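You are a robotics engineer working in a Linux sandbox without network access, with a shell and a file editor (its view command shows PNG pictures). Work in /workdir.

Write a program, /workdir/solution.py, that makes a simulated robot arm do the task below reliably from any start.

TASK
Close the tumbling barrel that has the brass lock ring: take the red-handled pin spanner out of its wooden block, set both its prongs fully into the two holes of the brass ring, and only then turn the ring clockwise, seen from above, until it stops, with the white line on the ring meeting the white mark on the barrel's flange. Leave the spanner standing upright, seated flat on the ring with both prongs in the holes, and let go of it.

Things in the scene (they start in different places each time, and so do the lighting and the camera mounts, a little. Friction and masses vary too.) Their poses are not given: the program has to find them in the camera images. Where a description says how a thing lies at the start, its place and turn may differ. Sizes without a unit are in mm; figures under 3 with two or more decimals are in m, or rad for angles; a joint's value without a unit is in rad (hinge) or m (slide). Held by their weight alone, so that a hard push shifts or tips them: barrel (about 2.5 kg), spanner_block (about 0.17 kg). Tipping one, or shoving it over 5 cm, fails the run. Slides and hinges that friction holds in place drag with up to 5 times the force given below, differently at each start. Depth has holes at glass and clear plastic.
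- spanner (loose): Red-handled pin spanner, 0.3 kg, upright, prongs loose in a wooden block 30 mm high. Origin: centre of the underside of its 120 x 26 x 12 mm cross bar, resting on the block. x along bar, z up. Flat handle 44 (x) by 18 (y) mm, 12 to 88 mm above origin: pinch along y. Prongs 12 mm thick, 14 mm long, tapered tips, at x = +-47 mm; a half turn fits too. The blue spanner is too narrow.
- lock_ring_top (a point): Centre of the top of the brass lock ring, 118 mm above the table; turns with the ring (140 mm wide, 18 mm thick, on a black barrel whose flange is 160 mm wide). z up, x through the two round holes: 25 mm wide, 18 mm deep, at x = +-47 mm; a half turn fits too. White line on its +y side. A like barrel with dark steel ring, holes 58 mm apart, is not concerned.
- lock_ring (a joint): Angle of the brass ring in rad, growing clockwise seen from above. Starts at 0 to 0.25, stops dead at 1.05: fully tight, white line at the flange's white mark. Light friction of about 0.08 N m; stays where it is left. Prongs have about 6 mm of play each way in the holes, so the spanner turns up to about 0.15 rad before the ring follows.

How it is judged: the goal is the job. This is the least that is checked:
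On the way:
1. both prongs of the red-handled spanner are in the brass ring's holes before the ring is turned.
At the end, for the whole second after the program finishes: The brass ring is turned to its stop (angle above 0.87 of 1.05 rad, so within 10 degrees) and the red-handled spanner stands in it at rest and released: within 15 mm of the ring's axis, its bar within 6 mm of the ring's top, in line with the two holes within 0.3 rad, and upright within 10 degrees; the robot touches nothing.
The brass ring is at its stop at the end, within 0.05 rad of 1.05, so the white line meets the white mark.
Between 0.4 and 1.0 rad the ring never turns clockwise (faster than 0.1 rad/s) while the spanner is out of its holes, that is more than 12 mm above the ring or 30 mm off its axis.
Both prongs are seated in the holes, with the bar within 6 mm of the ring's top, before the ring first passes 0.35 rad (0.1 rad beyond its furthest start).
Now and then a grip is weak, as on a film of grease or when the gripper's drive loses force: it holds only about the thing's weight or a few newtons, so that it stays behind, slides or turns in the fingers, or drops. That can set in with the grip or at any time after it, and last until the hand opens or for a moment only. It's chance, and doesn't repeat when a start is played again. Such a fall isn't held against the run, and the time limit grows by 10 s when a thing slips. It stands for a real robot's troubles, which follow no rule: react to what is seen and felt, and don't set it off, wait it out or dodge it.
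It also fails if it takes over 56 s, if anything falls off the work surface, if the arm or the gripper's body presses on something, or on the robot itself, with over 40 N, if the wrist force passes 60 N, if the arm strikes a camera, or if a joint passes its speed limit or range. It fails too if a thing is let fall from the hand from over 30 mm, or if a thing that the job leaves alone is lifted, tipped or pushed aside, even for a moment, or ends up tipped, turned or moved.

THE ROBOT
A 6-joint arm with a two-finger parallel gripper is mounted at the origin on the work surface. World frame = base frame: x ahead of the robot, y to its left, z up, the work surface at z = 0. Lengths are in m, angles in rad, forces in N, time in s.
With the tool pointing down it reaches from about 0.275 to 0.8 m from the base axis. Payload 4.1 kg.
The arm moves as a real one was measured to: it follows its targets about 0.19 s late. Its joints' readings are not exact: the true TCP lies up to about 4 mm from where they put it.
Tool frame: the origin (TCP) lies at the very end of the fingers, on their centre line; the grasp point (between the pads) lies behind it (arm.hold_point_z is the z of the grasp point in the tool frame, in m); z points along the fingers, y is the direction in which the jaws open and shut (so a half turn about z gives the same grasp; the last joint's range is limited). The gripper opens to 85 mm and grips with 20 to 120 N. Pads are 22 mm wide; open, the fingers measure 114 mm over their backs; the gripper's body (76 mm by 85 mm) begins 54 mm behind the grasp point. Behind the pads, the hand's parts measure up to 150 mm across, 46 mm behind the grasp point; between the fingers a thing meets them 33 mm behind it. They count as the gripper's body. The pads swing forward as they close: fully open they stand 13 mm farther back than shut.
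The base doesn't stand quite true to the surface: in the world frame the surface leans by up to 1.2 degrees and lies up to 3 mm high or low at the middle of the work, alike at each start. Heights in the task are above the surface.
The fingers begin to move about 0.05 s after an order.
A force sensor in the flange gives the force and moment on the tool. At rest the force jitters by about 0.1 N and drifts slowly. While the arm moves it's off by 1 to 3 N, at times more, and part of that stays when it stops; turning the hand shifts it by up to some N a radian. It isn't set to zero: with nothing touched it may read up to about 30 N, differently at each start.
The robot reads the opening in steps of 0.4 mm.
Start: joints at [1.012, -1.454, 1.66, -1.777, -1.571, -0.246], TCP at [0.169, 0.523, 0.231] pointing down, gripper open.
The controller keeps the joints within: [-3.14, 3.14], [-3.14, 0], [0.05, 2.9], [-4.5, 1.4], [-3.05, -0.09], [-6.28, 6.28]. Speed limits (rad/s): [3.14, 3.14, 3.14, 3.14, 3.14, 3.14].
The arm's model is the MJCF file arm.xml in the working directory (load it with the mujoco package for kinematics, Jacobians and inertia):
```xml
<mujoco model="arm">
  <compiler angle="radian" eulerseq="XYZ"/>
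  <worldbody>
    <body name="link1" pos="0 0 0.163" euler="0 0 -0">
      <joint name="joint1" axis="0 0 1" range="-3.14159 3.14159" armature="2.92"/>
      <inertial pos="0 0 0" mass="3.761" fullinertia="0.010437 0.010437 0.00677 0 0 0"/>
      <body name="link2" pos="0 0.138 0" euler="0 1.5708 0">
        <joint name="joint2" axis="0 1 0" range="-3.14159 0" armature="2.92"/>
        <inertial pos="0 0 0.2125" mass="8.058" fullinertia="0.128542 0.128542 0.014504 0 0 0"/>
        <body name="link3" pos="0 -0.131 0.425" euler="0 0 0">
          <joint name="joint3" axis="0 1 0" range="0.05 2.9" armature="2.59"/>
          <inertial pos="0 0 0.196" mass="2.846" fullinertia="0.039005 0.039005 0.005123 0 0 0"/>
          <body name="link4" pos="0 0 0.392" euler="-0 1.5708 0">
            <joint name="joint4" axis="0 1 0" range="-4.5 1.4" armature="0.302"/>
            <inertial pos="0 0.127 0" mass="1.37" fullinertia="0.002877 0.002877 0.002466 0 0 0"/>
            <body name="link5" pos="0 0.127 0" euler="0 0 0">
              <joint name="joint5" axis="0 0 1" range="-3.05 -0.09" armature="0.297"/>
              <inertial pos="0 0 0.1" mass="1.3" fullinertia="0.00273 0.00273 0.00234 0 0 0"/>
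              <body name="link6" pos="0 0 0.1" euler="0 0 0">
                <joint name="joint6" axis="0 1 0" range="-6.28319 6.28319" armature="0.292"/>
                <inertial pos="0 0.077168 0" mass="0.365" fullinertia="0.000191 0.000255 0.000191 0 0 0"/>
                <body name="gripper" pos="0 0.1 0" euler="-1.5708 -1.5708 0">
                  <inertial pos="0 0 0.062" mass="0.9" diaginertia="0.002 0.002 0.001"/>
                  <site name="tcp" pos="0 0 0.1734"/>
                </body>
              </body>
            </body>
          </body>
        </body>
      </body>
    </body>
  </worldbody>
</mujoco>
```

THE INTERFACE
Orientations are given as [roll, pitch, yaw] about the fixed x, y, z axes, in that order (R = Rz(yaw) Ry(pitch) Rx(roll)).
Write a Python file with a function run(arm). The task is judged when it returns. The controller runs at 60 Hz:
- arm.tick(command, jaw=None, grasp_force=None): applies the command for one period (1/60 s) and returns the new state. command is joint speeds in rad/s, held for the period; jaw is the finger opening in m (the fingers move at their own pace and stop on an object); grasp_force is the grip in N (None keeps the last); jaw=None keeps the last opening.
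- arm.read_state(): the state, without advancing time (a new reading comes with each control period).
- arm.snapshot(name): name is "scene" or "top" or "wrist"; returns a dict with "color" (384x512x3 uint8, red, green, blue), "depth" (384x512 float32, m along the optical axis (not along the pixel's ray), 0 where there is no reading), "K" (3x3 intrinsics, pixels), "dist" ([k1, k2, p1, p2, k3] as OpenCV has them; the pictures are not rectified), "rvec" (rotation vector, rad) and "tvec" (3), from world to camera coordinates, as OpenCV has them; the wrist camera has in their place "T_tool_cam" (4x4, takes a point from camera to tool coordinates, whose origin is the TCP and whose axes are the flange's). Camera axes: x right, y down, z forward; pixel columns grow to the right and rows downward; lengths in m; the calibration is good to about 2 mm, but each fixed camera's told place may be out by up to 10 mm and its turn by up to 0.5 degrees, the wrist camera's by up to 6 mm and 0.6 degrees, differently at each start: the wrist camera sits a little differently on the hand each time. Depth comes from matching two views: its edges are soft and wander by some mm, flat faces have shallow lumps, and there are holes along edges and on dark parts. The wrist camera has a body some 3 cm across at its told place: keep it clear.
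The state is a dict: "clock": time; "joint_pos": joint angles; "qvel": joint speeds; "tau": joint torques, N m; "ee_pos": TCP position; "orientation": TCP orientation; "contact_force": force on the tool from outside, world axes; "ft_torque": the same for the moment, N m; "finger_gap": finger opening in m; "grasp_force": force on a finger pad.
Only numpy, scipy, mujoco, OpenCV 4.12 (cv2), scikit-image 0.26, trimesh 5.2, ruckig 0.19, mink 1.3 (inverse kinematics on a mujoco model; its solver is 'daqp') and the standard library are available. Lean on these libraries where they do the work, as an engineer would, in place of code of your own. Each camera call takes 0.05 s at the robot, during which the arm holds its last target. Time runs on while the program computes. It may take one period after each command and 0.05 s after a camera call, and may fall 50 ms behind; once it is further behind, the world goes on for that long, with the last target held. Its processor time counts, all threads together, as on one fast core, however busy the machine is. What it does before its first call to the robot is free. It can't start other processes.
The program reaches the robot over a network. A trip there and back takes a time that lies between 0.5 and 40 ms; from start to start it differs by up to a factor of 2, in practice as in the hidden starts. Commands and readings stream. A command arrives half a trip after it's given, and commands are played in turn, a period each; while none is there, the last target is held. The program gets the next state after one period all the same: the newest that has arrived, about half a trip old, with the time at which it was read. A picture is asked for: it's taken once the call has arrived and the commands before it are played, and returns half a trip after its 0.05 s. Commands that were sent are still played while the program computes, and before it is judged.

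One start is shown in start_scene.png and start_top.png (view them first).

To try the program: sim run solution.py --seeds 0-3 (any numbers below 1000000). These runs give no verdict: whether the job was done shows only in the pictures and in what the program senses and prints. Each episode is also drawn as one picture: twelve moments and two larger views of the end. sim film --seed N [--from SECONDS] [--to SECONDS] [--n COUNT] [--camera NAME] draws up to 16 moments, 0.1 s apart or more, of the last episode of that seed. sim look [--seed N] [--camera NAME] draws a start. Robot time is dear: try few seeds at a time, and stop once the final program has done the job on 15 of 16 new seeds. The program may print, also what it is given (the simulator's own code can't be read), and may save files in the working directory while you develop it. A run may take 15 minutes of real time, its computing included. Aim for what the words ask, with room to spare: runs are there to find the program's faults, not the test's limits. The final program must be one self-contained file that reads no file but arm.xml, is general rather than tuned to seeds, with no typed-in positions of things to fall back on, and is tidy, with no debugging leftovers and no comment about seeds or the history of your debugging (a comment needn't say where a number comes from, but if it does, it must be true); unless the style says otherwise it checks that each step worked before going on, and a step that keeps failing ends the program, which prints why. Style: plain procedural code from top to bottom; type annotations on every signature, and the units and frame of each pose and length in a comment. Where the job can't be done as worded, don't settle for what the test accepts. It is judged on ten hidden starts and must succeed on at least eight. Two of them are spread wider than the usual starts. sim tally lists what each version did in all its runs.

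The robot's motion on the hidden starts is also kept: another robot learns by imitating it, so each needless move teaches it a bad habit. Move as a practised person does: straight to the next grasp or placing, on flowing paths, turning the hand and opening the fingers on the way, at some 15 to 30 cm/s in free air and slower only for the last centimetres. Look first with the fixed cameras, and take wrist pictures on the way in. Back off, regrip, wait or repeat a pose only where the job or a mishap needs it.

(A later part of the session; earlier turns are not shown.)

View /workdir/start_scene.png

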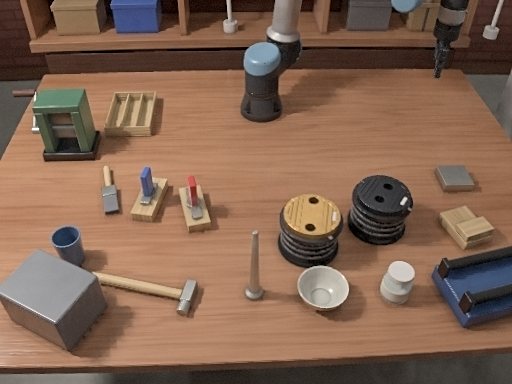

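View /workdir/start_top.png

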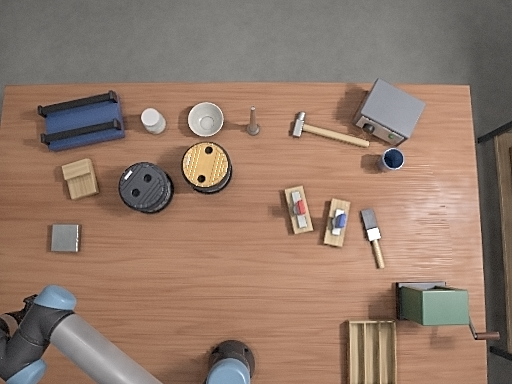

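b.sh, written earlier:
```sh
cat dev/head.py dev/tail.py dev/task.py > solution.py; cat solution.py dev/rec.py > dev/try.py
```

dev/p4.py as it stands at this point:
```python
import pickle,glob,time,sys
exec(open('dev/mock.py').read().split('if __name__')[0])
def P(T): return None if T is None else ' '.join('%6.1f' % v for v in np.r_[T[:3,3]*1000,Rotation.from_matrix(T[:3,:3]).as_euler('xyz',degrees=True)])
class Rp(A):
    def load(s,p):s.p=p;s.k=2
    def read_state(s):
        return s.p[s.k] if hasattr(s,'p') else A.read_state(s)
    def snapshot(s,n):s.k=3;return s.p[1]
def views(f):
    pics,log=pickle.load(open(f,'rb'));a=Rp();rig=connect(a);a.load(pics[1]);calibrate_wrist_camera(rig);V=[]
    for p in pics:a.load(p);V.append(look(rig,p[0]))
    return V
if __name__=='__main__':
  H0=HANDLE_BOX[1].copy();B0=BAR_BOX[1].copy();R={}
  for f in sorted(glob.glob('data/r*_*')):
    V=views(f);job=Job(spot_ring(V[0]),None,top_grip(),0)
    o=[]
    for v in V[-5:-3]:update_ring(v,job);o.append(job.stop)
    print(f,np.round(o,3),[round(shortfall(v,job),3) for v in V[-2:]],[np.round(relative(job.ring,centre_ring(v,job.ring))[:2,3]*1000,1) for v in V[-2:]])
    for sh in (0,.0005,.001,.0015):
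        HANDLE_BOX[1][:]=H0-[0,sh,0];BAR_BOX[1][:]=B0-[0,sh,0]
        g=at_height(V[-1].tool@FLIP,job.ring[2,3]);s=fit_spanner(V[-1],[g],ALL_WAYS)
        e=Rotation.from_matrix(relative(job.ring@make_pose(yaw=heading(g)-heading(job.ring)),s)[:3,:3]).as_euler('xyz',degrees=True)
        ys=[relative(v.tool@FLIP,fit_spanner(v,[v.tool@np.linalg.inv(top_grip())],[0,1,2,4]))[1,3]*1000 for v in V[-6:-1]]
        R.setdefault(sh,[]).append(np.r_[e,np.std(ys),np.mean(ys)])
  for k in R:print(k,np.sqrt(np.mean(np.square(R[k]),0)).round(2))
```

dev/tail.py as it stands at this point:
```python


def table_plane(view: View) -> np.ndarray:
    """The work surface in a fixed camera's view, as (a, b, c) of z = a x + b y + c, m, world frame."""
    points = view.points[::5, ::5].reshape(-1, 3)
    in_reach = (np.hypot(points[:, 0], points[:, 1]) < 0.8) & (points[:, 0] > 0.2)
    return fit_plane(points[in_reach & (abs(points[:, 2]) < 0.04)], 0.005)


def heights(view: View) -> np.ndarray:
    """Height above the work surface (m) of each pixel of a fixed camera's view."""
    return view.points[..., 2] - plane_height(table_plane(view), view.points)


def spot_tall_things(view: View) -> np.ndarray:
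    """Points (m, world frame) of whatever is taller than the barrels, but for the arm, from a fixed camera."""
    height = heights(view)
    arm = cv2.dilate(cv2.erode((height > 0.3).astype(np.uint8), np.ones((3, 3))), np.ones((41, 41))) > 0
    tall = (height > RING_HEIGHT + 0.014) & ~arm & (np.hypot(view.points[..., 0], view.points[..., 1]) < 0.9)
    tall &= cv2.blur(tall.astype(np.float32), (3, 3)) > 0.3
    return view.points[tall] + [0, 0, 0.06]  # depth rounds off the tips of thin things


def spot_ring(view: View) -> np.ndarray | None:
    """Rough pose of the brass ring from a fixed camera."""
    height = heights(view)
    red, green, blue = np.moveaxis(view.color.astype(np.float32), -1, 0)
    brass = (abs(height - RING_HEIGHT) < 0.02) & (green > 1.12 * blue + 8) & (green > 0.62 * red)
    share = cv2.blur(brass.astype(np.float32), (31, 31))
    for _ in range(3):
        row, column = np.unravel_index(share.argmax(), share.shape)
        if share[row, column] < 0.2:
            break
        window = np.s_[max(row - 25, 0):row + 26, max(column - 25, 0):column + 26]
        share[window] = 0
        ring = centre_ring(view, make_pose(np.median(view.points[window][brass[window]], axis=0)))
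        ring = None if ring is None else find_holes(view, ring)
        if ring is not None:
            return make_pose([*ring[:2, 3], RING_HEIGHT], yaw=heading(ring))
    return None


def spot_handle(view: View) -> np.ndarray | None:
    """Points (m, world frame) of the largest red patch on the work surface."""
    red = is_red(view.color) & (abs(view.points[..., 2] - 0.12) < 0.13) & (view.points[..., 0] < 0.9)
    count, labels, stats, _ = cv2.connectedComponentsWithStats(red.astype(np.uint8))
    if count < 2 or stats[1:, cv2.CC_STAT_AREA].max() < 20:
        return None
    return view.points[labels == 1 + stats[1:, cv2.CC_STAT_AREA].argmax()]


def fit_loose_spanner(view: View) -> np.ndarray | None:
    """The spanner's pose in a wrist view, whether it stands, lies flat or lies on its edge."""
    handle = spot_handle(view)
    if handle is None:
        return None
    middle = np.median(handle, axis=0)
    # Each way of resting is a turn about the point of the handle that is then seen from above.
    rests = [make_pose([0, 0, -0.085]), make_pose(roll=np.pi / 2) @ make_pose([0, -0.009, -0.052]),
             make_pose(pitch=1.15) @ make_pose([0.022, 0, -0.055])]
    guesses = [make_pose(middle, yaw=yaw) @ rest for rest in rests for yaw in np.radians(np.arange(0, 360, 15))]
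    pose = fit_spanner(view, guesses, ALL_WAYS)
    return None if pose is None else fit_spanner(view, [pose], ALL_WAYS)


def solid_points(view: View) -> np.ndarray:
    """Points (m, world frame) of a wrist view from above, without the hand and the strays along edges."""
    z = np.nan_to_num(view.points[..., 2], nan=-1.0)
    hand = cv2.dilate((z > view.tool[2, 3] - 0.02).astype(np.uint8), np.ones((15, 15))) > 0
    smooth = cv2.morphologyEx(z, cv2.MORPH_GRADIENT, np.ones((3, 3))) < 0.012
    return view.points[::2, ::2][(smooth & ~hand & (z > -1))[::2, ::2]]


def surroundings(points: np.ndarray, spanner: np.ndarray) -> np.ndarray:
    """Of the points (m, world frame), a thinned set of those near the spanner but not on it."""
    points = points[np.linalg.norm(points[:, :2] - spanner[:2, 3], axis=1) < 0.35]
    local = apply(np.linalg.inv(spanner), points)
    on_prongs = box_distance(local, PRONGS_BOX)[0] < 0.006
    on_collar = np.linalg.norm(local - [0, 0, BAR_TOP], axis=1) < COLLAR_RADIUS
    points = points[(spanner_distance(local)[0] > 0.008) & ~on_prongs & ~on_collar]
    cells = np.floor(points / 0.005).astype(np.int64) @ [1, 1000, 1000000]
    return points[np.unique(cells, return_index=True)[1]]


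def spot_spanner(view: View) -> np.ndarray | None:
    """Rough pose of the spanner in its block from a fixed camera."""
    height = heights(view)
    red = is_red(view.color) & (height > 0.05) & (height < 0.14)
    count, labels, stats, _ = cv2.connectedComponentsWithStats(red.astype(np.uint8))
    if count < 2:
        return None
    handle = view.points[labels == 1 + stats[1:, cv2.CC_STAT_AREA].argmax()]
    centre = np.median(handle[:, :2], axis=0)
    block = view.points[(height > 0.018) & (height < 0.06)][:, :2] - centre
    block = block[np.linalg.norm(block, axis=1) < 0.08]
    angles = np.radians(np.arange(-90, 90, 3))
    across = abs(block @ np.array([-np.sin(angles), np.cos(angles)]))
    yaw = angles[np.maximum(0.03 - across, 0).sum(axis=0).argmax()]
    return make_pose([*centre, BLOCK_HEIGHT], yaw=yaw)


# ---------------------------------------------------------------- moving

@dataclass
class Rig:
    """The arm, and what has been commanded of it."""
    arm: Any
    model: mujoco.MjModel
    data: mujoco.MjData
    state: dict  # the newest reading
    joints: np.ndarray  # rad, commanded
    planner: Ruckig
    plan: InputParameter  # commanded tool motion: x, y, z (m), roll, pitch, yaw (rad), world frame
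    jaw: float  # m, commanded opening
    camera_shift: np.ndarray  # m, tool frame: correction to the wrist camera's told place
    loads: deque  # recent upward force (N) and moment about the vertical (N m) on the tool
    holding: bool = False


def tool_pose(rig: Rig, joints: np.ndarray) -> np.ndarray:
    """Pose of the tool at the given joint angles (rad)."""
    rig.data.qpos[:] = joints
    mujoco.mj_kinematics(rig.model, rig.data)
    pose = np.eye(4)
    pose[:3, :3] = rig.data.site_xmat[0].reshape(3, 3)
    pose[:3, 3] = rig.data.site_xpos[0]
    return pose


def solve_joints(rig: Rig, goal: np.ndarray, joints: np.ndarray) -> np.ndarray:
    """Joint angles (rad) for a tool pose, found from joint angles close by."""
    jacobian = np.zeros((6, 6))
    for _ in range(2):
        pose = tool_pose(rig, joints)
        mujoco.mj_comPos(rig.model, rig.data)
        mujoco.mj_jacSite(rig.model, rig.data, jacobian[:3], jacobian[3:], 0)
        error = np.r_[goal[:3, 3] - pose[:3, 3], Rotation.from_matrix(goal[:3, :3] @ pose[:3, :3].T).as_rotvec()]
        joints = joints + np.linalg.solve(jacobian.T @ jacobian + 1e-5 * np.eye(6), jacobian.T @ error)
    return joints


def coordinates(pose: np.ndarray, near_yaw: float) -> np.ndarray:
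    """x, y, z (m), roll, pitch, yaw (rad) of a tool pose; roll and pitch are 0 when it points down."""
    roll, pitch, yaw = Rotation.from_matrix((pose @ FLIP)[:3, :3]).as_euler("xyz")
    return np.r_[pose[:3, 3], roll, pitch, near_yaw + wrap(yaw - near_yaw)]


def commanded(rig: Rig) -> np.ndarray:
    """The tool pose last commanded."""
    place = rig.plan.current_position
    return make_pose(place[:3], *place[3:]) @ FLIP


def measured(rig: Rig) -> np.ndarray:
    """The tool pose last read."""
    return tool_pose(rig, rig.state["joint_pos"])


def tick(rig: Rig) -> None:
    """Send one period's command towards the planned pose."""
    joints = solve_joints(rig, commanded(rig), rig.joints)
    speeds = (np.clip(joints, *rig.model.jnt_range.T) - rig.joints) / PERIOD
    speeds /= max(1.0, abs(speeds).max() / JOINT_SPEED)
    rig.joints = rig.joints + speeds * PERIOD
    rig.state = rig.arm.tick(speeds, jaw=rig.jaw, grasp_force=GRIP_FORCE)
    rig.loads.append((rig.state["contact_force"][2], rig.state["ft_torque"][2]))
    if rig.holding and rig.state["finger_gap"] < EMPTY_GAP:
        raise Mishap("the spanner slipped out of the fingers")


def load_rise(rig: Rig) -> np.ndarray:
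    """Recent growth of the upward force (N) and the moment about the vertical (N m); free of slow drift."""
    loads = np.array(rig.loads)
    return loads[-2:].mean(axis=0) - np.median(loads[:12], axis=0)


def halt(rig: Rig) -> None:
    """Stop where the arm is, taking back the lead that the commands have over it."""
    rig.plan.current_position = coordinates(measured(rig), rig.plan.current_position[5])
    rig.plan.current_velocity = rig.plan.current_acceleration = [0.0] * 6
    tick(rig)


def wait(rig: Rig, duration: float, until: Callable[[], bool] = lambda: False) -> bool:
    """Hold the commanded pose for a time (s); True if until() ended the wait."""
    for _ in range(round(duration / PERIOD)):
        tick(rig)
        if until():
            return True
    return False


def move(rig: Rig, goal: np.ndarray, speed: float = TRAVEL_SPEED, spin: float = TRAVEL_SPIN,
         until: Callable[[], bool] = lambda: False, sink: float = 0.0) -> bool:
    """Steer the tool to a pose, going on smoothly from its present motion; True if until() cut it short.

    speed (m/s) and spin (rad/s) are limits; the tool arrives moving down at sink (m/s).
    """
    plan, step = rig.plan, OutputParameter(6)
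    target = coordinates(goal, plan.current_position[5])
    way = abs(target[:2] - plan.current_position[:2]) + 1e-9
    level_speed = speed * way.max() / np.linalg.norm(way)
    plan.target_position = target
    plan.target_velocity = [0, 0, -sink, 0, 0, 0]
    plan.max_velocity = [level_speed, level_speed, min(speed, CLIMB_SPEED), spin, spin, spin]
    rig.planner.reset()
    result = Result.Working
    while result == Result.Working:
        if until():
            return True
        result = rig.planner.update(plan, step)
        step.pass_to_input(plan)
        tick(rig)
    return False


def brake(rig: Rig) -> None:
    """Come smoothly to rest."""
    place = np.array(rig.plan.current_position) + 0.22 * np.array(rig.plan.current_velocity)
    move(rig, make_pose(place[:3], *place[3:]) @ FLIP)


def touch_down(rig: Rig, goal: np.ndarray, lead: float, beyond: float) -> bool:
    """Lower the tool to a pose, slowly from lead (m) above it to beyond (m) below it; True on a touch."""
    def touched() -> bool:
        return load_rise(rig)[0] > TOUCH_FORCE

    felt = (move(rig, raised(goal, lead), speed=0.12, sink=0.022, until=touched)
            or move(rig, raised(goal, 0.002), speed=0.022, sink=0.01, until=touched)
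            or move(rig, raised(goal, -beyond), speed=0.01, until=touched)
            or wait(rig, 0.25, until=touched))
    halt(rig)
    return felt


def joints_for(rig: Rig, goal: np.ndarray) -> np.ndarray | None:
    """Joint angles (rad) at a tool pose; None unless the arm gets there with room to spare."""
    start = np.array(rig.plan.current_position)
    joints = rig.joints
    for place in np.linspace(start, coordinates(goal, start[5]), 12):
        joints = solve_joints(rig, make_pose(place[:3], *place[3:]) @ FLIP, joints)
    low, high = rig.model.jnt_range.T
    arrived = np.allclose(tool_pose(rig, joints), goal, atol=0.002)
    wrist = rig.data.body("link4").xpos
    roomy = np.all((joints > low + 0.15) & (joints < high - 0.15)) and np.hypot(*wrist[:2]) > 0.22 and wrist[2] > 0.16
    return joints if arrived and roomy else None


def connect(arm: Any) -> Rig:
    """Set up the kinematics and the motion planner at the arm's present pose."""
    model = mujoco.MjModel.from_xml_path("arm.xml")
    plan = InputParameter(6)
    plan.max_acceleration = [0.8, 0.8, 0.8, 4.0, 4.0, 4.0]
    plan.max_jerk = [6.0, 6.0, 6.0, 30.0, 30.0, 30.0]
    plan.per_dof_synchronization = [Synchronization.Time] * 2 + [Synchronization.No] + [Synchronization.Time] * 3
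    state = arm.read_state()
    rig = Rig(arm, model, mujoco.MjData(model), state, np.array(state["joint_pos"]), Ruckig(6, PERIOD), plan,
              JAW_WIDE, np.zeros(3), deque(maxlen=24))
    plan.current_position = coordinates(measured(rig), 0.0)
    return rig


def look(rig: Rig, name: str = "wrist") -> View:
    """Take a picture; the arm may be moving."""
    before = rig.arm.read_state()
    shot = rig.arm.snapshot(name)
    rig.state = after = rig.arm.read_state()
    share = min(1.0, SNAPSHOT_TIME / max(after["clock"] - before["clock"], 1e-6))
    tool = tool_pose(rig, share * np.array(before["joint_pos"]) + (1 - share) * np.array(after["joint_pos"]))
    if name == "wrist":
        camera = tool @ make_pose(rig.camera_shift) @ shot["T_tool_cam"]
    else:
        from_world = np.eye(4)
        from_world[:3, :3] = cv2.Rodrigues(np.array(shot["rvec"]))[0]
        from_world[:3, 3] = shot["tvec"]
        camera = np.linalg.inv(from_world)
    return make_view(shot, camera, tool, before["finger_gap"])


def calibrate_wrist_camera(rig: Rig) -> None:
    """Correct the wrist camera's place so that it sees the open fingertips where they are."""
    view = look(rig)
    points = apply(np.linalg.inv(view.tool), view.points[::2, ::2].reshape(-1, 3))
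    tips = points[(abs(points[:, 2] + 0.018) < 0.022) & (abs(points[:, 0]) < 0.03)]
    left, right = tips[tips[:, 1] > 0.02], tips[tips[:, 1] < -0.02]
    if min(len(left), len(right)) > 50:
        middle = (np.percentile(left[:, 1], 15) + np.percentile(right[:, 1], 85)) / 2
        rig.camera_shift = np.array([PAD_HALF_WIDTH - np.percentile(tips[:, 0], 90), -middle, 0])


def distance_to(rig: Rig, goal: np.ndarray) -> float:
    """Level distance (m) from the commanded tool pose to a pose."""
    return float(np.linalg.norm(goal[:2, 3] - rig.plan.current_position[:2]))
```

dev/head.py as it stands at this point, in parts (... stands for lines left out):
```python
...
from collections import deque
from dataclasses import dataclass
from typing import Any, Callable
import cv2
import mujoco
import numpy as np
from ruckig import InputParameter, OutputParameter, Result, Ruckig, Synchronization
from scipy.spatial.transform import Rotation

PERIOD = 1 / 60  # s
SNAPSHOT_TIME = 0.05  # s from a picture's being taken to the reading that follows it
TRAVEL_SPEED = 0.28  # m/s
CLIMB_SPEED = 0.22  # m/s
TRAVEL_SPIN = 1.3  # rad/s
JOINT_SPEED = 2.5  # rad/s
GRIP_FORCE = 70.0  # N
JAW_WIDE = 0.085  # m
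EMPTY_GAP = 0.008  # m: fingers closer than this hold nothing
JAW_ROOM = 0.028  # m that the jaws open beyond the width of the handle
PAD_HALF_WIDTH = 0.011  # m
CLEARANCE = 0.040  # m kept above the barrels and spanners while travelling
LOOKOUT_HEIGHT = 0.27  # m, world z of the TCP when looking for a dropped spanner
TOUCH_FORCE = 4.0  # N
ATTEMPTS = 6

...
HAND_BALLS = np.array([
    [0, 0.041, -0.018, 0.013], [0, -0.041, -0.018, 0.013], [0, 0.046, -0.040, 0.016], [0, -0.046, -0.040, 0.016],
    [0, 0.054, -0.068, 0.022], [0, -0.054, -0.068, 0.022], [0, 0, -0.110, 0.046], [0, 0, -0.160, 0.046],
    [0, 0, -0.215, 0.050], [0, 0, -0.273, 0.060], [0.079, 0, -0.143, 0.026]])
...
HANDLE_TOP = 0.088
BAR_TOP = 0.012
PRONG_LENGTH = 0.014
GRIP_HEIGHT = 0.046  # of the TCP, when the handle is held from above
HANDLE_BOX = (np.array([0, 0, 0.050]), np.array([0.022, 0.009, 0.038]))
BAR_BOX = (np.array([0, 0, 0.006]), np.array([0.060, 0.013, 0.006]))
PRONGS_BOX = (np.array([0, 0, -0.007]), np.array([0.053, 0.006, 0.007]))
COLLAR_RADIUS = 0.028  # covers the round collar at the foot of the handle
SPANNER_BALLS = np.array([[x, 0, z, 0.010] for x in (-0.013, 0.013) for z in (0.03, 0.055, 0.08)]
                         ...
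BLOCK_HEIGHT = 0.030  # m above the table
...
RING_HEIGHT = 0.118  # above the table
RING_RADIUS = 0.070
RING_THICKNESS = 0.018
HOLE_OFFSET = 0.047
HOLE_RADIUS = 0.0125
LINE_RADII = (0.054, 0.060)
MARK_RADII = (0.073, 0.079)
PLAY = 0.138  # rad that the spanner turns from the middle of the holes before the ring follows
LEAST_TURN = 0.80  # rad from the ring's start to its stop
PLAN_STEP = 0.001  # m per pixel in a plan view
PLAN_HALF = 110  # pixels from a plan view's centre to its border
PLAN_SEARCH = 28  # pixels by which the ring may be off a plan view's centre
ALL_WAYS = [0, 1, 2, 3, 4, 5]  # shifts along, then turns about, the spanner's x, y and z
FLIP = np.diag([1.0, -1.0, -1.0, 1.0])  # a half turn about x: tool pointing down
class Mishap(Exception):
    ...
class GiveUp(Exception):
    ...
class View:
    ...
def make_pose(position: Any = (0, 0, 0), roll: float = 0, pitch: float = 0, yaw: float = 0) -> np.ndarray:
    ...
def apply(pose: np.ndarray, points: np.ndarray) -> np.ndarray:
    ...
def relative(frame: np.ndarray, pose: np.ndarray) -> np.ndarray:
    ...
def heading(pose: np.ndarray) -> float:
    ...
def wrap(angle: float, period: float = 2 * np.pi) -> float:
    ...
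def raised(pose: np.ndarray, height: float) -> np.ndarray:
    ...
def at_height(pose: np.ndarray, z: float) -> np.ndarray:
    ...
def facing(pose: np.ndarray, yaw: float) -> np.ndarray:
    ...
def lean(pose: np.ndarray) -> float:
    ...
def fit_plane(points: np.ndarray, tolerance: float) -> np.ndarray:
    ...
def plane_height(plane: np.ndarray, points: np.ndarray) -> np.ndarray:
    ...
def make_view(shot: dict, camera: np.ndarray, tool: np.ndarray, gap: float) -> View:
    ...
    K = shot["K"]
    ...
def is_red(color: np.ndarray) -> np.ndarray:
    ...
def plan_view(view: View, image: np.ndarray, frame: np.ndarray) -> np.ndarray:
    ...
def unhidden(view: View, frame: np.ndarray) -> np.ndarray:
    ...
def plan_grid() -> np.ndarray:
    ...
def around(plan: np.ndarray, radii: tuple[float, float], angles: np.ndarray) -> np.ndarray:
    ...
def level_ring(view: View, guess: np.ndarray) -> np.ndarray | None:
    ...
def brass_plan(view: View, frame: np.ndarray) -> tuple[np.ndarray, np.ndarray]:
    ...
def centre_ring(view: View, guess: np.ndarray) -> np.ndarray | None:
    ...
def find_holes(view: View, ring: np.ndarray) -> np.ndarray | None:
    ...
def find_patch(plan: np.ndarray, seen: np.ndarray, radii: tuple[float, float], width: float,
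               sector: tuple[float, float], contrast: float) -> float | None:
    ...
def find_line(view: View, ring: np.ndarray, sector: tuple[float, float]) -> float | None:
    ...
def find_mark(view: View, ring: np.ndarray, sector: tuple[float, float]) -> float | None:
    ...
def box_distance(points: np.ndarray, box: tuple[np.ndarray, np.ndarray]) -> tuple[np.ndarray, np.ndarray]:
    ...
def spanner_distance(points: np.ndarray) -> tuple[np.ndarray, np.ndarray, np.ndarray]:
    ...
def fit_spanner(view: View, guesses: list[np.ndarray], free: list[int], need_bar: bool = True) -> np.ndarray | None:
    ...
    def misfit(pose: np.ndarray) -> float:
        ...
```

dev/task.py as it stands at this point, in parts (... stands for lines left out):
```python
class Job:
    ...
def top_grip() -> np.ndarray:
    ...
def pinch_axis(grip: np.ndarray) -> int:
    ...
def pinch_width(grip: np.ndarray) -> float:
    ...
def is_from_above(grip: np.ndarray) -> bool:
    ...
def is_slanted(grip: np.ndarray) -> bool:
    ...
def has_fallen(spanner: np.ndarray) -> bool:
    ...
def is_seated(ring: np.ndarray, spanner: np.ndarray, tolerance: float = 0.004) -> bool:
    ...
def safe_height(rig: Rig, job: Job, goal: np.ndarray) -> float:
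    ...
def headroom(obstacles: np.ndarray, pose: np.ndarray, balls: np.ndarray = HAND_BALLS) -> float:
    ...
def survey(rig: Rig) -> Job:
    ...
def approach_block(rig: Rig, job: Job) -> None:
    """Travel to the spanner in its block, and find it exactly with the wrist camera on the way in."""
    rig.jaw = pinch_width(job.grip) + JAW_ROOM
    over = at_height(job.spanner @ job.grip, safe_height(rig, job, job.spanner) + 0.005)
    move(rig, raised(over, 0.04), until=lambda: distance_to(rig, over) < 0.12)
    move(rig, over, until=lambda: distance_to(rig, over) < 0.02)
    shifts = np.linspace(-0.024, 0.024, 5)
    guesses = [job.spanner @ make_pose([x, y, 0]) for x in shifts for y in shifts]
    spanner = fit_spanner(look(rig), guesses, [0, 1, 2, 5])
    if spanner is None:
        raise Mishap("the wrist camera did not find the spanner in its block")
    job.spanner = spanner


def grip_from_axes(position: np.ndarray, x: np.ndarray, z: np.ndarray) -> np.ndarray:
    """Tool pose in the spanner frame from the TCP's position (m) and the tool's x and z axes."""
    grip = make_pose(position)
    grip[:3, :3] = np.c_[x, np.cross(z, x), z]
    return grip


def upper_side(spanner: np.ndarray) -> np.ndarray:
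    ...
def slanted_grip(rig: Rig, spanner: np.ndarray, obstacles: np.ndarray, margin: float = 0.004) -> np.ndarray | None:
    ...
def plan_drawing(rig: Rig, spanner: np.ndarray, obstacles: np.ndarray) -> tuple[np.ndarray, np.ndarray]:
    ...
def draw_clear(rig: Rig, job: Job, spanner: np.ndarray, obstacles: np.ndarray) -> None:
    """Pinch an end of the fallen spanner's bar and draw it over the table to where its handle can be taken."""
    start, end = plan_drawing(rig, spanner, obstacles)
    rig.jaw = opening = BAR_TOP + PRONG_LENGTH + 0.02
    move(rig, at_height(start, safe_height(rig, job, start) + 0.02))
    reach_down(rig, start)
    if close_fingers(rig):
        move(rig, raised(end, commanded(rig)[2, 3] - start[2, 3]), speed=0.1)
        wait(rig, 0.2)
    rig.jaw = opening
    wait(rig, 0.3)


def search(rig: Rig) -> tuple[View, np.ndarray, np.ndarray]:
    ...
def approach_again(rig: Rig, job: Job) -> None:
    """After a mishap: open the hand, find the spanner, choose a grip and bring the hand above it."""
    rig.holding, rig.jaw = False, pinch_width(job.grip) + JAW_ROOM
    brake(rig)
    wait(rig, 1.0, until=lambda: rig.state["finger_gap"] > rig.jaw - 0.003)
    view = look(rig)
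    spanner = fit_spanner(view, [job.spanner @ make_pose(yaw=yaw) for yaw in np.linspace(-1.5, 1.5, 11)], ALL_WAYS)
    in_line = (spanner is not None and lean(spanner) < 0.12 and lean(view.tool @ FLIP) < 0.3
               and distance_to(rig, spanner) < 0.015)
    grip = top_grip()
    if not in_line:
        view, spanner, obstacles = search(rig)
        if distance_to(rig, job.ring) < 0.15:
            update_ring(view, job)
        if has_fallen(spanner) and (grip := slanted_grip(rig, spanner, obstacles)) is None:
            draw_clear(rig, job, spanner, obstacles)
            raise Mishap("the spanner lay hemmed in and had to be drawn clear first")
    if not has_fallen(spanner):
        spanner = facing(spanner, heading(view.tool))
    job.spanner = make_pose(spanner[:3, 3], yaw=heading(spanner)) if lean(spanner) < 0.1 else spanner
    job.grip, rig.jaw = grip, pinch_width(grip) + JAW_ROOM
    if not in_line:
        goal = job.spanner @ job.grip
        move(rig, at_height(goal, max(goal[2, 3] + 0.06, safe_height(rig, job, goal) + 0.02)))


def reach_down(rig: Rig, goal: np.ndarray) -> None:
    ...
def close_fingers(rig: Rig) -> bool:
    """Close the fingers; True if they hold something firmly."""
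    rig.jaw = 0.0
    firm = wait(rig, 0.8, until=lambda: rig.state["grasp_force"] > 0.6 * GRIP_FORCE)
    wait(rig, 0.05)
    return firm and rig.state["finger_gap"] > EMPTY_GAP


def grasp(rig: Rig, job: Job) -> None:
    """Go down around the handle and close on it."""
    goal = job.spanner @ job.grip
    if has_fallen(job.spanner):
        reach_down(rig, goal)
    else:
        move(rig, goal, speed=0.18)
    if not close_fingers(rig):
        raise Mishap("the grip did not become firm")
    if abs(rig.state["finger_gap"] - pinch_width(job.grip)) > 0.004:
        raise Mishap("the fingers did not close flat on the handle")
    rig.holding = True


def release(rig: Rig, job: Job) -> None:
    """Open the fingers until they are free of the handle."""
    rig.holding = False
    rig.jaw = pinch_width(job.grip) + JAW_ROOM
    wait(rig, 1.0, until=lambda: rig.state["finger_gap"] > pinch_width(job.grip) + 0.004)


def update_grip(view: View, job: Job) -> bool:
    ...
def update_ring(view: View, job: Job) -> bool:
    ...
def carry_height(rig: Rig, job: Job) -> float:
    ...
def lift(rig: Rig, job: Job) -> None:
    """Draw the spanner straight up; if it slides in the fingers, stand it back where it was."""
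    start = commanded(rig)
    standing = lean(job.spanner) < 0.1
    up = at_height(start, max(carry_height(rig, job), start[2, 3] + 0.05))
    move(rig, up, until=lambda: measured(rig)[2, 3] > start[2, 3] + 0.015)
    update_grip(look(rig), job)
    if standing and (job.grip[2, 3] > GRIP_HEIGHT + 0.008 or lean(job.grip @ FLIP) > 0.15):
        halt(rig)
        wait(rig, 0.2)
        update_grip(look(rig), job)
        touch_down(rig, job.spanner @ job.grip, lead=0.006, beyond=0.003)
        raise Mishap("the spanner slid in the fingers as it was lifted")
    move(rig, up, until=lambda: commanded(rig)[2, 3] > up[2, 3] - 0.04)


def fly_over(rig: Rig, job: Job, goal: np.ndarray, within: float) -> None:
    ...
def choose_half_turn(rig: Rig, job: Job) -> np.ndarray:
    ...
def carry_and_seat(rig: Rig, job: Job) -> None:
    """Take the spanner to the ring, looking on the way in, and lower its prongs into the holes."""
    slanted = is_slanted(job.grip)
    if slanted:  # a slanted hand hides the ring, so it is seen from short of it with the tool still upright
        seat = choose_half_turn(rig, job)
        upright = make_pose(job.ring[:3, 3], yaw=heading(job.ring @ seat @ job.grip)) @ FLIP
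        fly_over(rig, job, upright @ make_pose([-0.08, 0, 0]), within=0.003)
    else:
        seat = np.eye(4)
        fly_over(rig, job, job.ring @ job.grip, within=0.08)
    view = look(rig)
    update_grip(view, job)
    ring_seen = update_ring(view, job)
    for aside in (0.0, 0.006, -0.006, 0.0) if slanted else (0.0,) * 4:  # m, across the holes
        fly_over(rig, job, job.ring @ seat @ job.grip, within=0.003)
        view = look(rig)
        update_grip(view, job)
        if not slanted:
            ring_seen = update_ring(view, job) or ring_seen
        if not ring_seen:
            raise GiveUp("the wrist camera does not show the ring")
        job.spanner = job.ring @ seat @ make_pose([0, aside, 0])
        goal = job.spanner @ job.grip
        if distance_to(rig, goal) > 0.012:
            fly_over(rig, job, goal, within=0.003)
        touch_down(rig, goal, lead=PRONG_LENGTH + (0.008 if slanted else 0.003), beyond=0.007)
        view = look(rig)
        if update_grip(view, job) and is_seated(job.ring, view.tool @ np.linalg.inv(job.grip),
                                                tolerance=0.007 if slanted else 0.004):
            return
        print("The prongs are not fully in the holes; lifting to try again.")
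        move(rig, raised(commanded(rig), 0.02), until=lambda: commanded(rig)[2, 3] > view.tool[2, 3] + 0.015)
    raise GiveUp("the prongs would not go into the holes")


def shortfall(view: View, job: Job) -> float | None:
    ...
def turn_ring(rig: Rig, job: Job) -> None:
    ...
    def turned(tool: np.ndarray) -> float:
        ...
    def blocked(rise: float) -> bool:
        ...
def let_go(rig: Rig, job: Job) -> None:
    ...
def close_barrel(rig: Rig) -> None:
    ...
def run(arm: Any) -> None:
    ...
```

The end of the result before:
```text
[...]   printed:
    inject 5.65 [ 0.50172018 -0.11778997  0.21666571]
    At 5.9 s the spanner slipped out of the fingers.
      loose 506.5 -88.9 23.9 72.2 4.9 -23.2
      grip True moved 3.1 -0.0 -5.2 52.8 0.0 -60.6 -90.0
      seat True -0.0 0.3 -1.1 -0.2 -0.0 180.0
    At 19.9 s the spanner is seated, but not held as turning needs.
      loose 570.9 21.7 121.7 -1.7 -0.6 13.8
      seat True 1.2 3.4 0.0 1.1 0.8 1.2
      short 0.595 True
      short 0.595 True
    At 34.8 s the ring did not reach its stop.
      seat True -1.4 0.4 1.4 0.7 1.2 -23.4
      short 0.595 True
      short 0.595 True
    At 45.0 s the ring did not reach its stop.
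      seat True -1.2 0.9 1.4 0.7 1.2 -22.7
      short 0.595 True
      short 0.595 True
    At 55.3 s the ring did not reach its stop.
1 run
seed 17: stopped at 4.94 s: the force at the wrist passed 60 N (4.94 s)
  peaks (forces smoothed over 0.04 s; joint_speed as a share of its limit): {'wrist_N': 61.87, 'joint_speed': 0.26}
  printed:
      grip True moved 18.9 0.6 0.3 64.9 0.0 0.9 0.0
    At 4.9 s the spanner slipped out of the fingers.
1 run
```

```bash
cd /workdir; sim film --seed 17 --from 3.8 --to 4.95 --n 12 --camera wrist; sim film --seed 16 --from 20 --to 36 --n 16 --camera wrist; ls data | tail -30; cat > dev/p9.py <<'E'
exec(open('dev/p4.py').read().split("if __name__=='__main__':\n  H0")[0])
V=views('data/r33_95.pkl');print(P(spot_spanner(V[0])),P(fit_loose_spanner(V[2])),P(V[2].tool@FLIP))
cv2.imwrite('m.png',np.vstack([np.hstack([V[i].color[...,::-1] for i in r]) for r in((0,2,3),(-4,-2,-1))]))
job=Job(spot_ring(V[0]),None,top_grip(),0,None)
for v in V[-5:-3]:update_ring(v,job);print(job.stop,P(job.ring))
for v in V[-3:]:
    r=centre_ring(v,job.ring);print(P(r),find_mark(v,r,(0,1.2)),find_line(v,r,(0,1.8)),job.stop-heading(job.ring))
E
python dev/p9.py
```

View /workdir/m.png

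```text
picture: /workdir/pics/part_1_17.png
picture: /workdir/pics/part_2_16.png
g2.pkl
g3.pkl
r10.pkl
r11.pkl
r12_38.pkl
r13_94.pkl
r14_79.pkl
r15_23.pkl
r16_14.pkl
r17_9.pkl
r18_15.pkl
r19_12.pkl
r20_64.pkl
r21_67.pkl
r22_32.pkl
r23_31.pkl
r24_79.pkl
r25_76.pkl
r26_77.pkl
r27_63.pkl
r28_61.pkl
r29_62.pkl
r30_68.pkl
r31_66.pkl
r32_65.pkl
r33_95.pkl
r6.pkl
r7.pkl
r8.pkl
r9.pkl
 616.4 -331.2   30.0    0.0    0.0    6.0  626.8 -337.9   41.6   -0.6    0.1    4.4  582.6 -280.0  192.9   -0.0   -0.0   11.7
0.4875440901660166  618.6  331.9  121.9   -0.3   -0.3  -16.2
0.5375404075279412  620.7  330.1  121.2   -0.1   -0.3  -16.2
 618.3  330.7  121.2   -0.1   -0.3  -16.2 0.7700000000000008 3.885780586188048e-16 0.8207963267948969
 619.1  331.6  121.2   -0.1   -0.3  -16.2 None 0.7700000000000011 0.8207963267948969
 619.2  331.9  121.2   -0.1   -0.3  -16.2 0.7750000000000008 0.7800000000000011 0.8207963267948969
```

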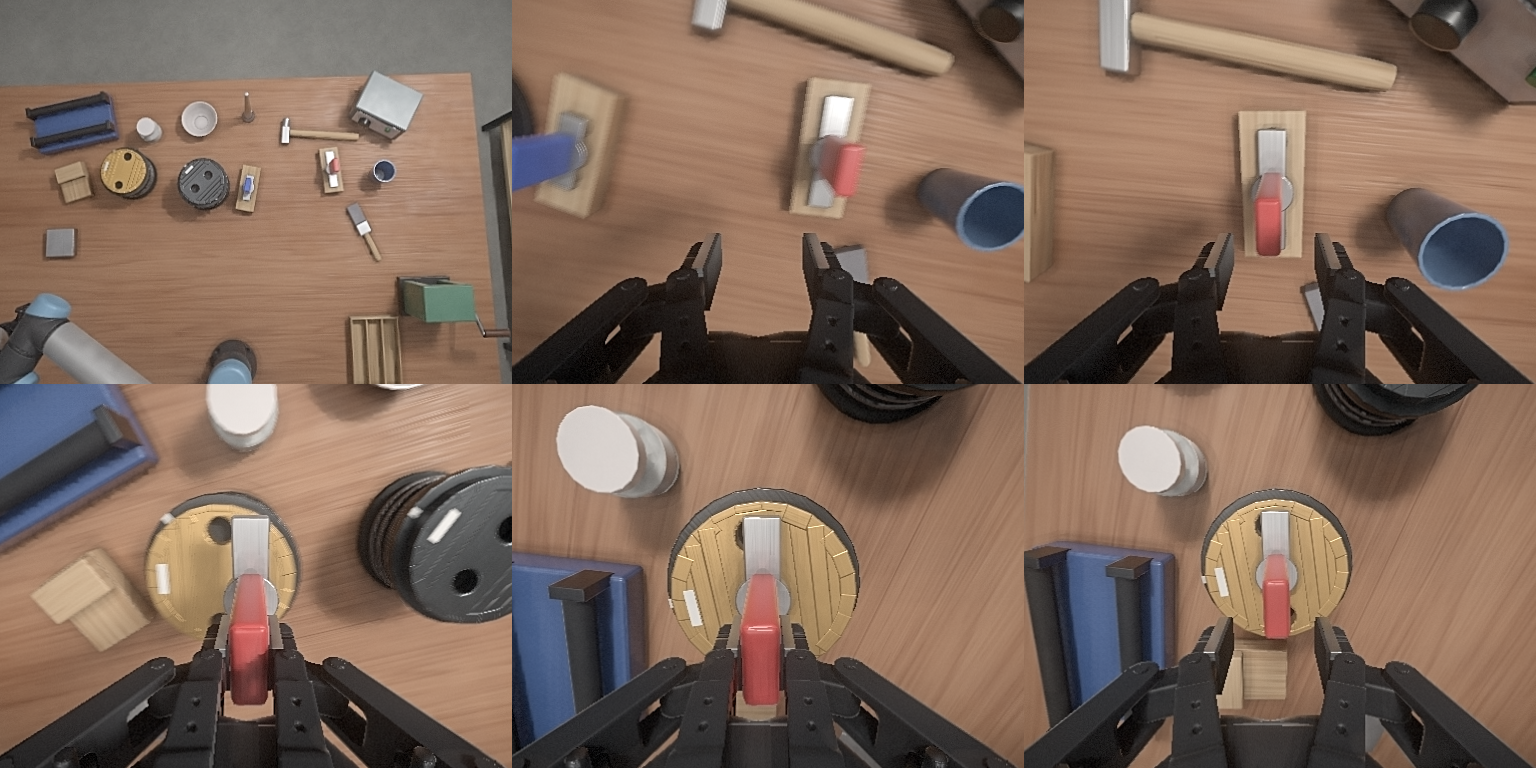

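View /workdir/pics/part_1_17.png

View /workdir/pics/part_2_16.png

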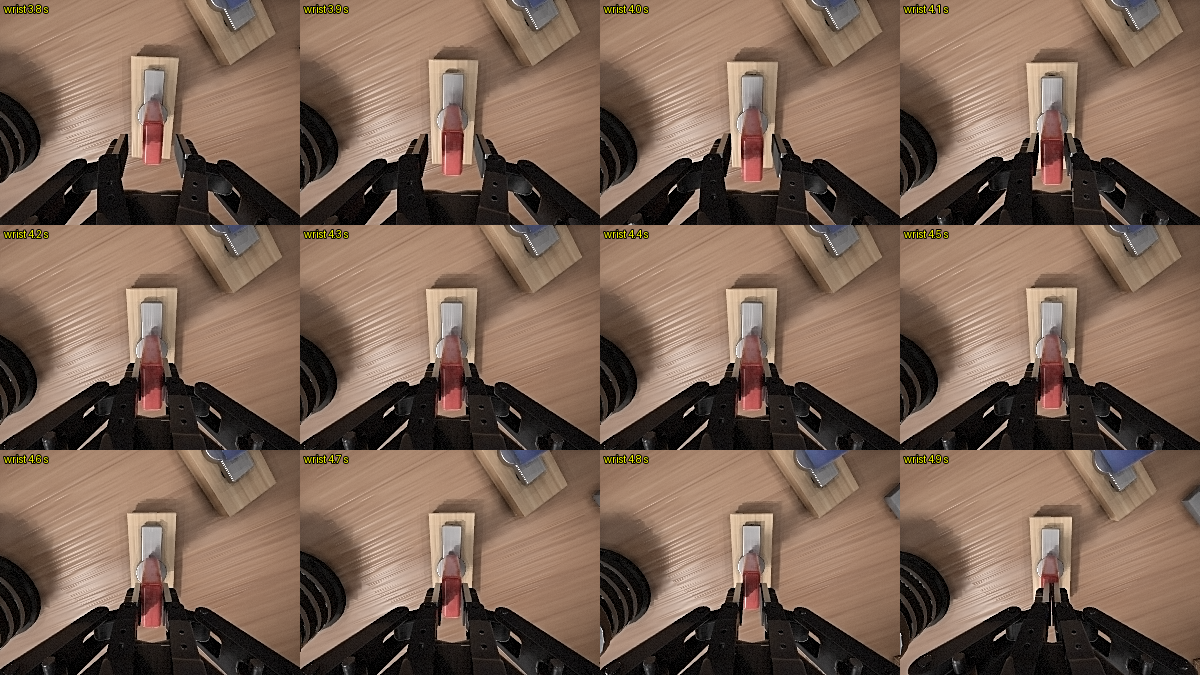

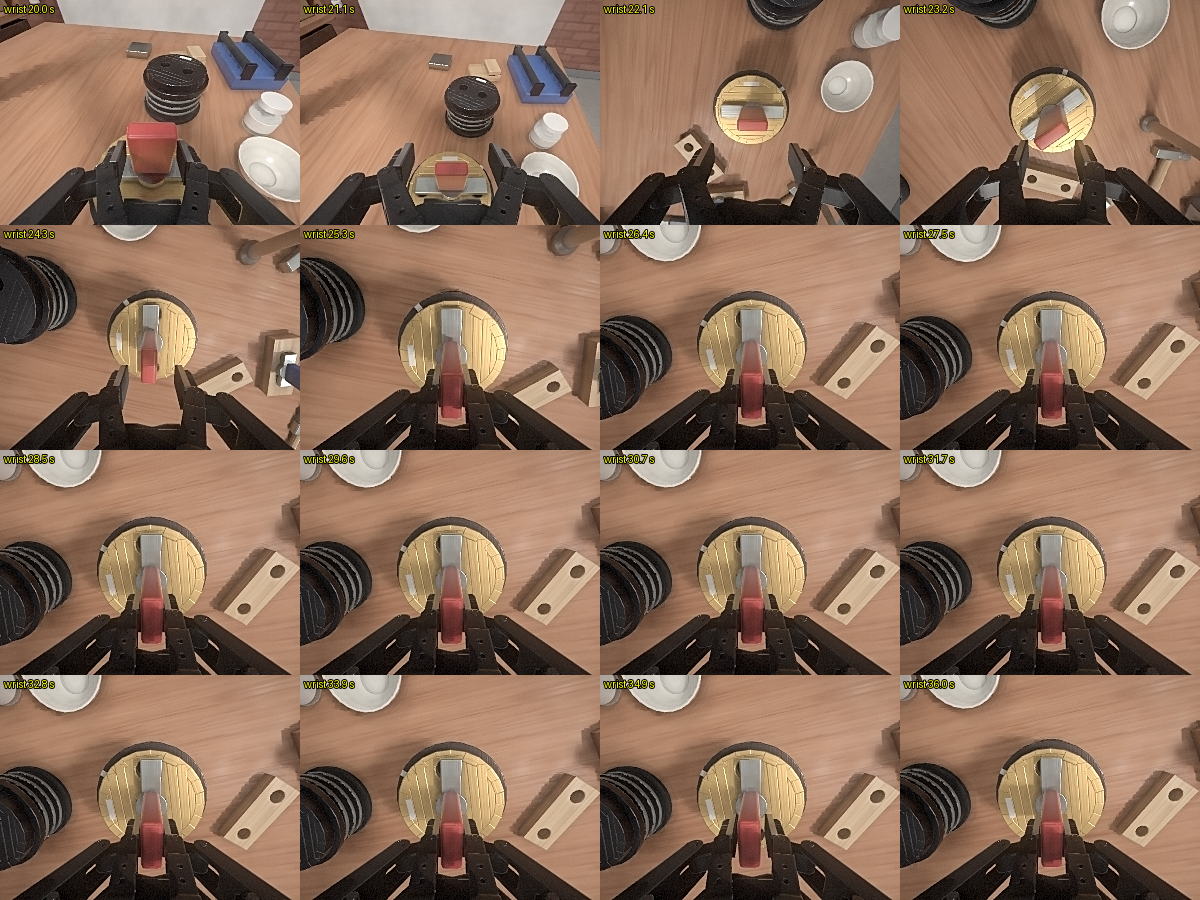

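```bash
cd /workdir; python - <<'E'
def sub(f,a,b):
    s=open(f).read(); assert a in s,a; open(f,'w').write(s.replace(a,b))
def cut(f,a,b,new):
    s=open(f).read(); i=s.index(a); j=s.index(b,i); open(f,'w').write(s[:i]+new+s[j:])
H,T,K='dev/head.py','dev/tail.py','dev/task.py'
cut(T,'def coordinates','def commanded','''def coordinates(pose: np.ndarray, from_yaw: float) -> np.ndarray:
    """x, y, z (m), roll, pitch, yaw (rad) of a tool pose; roll and pitch are 0 when it points down.

    The yaw is the short way round from from_yaw (rad), unless a large turn would wind up the last joint.
    """
    roll, pitch, yaw = Rotation.from_matrix((pose @ FLIP)[:3, :3]).as_euler("xyz")
    turn = wrap(yaw - from_yaw)
    winds_up = abs(turn) > 0.5 and abs(from_yaw + turn) > MOST_YAW
    return np.r_[pose[:3, 3], roll, pitch, yaw if winds_up else from_yaw + turn]


''')
sub(H,'GRIP_FORCE =','MOST_YAW = 4.3  # rad that the tool may be turned either way from the world x axis\nGRIP_FORCE =')
sub(T,'    holding: bool = False\n','    least_gap: float = 0.0  # m: fingers closer than this have lost what they held\n')
sub(T,'rig.holding and rig.state["finger_gap"] < EMPTY_GAP','rig.state["finger_gap"] < rig.least_gap')
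sub(T,'least_gap: float = 0.0 ','least_gap: float = -np.inf ')
sub(K,'    rig.holding = True\n','    rig.least_gap = rig.state["finger_gap"] - 0.004\n')
sub(K,'    rig.holding = False\n    rig.jaw = pinch_width(job.grip) + JAW_ROOM\n','    rig.least_gap, rig.jaw = -np.inf, pinch_width(job.grip) + JAW_ROOM\n')
sub(K,'rig.holding, rig.jaw = False,','rig.least_gap, rig.jaw = -np.inf,')
sub(H,'EMPTY_GAP = 0.008  # m: fingers closer than this hold nothing\n','')
sub(K,'> EMPTY_GAP','> BAR_TOP / 2')
sub(T,'"""Stop where the arm is, taking back the lead that the commands have over it."""','"""Stop a slow or downward motion where the arm is, taking back the lead that the commands have over it."""')
sub(T,'''    """Come smoothly to rest."""
''','''    """Come smoothly to rest, but at once if the tool is on its way down."""
    if rig.plan.current_velocity[2] < -0.005:
        halt(rig)
''')
sub(T,'lead: float, beyond: float) -> bool:','lead: float, beyond: float, speed: float = 0.12) -> bool:')
sub(T,'''    """Lower the tool to a pose, slowly from lead (m) above it to beyond (m) below it; True on a touch."""''','''    """Lower the tool at a speed (m/s), slowly from lead (m) above a pose to beyond (m) below it; True on a touch."""''')
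sub(T,'speed=0.12, sink','speed=speed, sink')
sub(K,'''        halt(rig)
        wait(rig, 0.2)
        update_grip(look(rig), job)
        touch_down(rig, job.spanner @ job.grip, lead=0.006, beyond=0.003)
''','''        brake(rig)
        wait(rig, 0.2)
        update_grip(look(rig), job)
        touch_down(rig, job.spanner @ job.grip, lead=0.006, beyond=0.003, speed=0.04)
''')
sub(T,'def joints_for(','''def glide_in(rig: Rig, goal: np.ndarray, speed: float = TRAVEL_SPEED) -> None:
    """Steer to a pose until the arm itself is nearly over it, and so slow enough for a sharp picture."""
    def nearly_over() -> bool:
        return np.linalg.norm((measured(rig) - goal)[:2, 3]) < 0.012

    if not move(rig, goal, speed, until=nearly_over):
        wait(rig, 0.4, until=nearly_over)


def joints_for(''')
cut(K,'''    move(rig, over, until=lambda: distance_to(rig, over) < 0.02)''','def grip_from_axes','''    move(rig, over, until=lambda: distance_to(rig, over) < 0.03)
    glide_in(rig, at_height(over, BLOCK_HEIGHT + HANDLE_TOP + 0.025))
    shifts = np.linspace(-0.024, 0.024, 5)
    guesses = [job.spanner @ make_pose([x, y, 0]) for x in shifts for y in shifts]
    for _ in range(2):
        spanner = fit_spanner(look(rig), guesses, [0, 1, 2, 5])
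        if spanner is not None:
            job.spanner = spanner
            return
        wait(rig, 0.2)
    raise Mishap("the wrist camera did not find the spanner in its block")


''')
sub(K,'''    if not has_fallen(spanner):
        spanner = facing(spanner, heading(view.tool))
''','''    if not has_fallen(spanner):
        spanner = facing(spanner, heading(view.tool if in_line else job.ring))
''')
cut(K,'''        fly_over(rig, job, job.ring @ seat @ job.grip, within=0.003)''','''        if not slanted:''','''        fly_over(rig, job, job.ring @ seat @ job.grip, within=0.003 if slanted else 0.03)
        glide_in(rig, raised(job.ring @ seat @ job.grip, PRONG_LENGTH + 0.022))
        view = look(rig)
        update_grip(view, job)
''')
sub(K,'''        view = look(rig)
        if update_grip(view, job) and is_seated''','''        view = look(rig)
        if not slanted:
            update_ring(view, job)
        if update_grip(view, job) and is_seated''')
sub(K,'''        move(rig, raised(commanded(rig), 0.02), until=lambda: commanded(rig)[2, 3] > view.tool[2, 3] + 0.015)
''','''        move(rig, raised(commanded(rig), 0.02))
''')
sub(T,'def glide_in(rig: Rig, goal: np.ndarray, speed: float = TRAVEL_SPEED)','def glide_in(rig: Rig, goal: np.ndarray)')
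sub(T,'move(rig, goal, speed, until=nearly_over)','move(rig, goal, until=nearly_over)')
E
sh dev/b.sh
cat > dev/mk.sh <<'F'
mk(){ cat dev/try.py > dev/try_$1.py; cat >> dev/try_$1.py <<E
def inject(s, jaw, force):
    st = s.log[-1][0]; m = s.mem
    if 'p0' not in m and st['grasp_force'] > 40: m['p0'] = st['ee_pos']
    if 'p0' in m and 't' not in m and ($2):
        m['t'] = st['clock']; m['n'] = len(s.log); print('inject', st['clock'], st['ee_pos'])
    if 't' in m and $3: return $4, force
    if 't' in m and jaw > .03: m['open'] = 1
    return jaw, force
E
}
mk lift "st['ee_pos'][2] - m['p0'][2] > .001" "len(s.log) < m['n'] + 6" 0.0195
mk slide "st['ee_pos'][1] - m['p0'][1] > .06" "len(s.log) < m['n'] + 2" 0.0183
mk twist "st['ee_pos'][1] - m['p0'][1] > .1 and st['ee_pos'][2] < .18 and st['qvel'][5] > .6" "'open' not in m and jaw < .03" 0.026
mk late "st['ee_pos'][1] - m['p0'][1] > .1 and st['ee_pos'][2] < .205" "len(s.log) < m['n'] + 8" 0.021
F
sh dev/mk.sh; sim run dev/try_lift.py --seeds 15 | grep -v drawn; sim run dev/try_slide.py --seeds 16| grep -v drawn; sim run dev/try_twist.py --seeds 17| grep -v drawn;  sim run dev/try_late.py --seeds 18| grep -v drawn
```

```text
seed 15: ran (20.94 s, 0.06 s of it while the program computed)
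  peaks (forces smoothed over 0.04 s; joint_speed as a share of its limit): {'wrist_N': 8.94, 'joint_speed': 0.25}
  printed:
    At 4.6 s the wrist camera did not find the spanner in its block.
    inject 6.0 [ 0.62086795 -0.33988561  0.08978262]
      grip True moved 17.4 0.2 0.1 63.4 0.0 -0.2 0.0
      grip True moved 3.1 0.7 0.3 66.5 0.0 0.3 0.0
    At 9.4 s the spanner slid in the fingers as it was lifted.
      seat True -0.5 1.2 -0.2 -0.1 0.0 0.0
      short 0.005 True
      short 0.0 True
      seat True 0.2 1.6 -0.3 0.5 -0.0 -54.1
    Done: the ring is at its stop and the spanner stands in it.
    data/r34_15.pkl
1 run
seed 16: ran (14.42 s, 0.05 s of it while the program computed)
  peaks (forces smoothed over 0.04 s; joint_speed as a share of its limit): {'wrist_N': 9.98, 'joint_speed': 0.26}
  printed:
    inject 5.9167 [ 0.50084784 -0.11611614  0.21680636]
      seat True -0.9 0.1 0.9 0.0 0.1 0.0
      short 0.205 True
      short -0.01 True
      short -0.015 True
      seat True -0.5 -0.3 0.4 -0.2 0.7 -61.5
    Done: the ring is at its stop and the spanner stands in it.
    data/r35_18.pkl
1 run
seed 17: ran (18.19 s, 0.05 s of it while the program computed)
  peaks (forces smoothed over 0.04 s; joint_speed as a share of its limit): {'wrist_N': 14.04, 'joint_speed': 0.26}
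  printed:
      grip True moved 18.7 -0.6 0.4 64.6 0.0 0.9 0.0
    At 5.1 s the spanner slipped out of the fingers.
      seat True -0.3 -0.4 0.1 -0.0 0.1 -0.0
    inject 12.2083 [0.64420951 0.29412871 0.16786227]
    At 12.3 s the handle twisted the fingers open.
      seat True -0.6 -1.5 0.0 0.9 0.6 -6.7
      short -0.01 True
      short -0.02 True
      seat True 4.3 1.3 -0.5 3.0 0.1 -67.9
    Done: the ring is at its stop and the spanner stands in it.
    data/r36_68.pkl
1 run
seed 18: ran (13.02 s)
  peaks (forces smoothed over 0.04 s; joint_speed as a share of its limit): {'wrist_N': 27.82, 'joint_speed': 0.25}
  printed:
      grip True moved 3.6 0.0 0.1 49.3 0.0 0.1 0.0
    inject 7.2833 [0.61967657 0.09786442 0.20438196]
      grip False moved 0.0 0.1 0.2 49.5 -0.0 0.3 0.0
    The prongs are not fully in the holes; lifting to try again.
      grip False moved 0.0 0.1 0.2 49.5 -0.0 0.3 0.0
      grip False moved 0.0 0.1 0.2 49.5 -0.0 0.3 0.0
    The prongs are not fully in the holes; lifting to try again.
      grip False moved 0.0 0.1 0.2 49.5 -0.0 0.3 0.0
      grip False moved 0.0 0.1 0.2 49.5 -0.0 0.3 0.0
    The prongs are not fully in the holes; lifting to try again.
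      grip False moved 0.0 0.1 0.2 49.5 -0.0 0.3 0.0
      grip False moved 0.0 0.1 0.2 49.5 -0.0 0.3 0.0
    The prongs are not fully in the holes; lifting to try again.
    Stopped: the prongs would not go into the holes.
    data/r37_15.pkl
1 run
```

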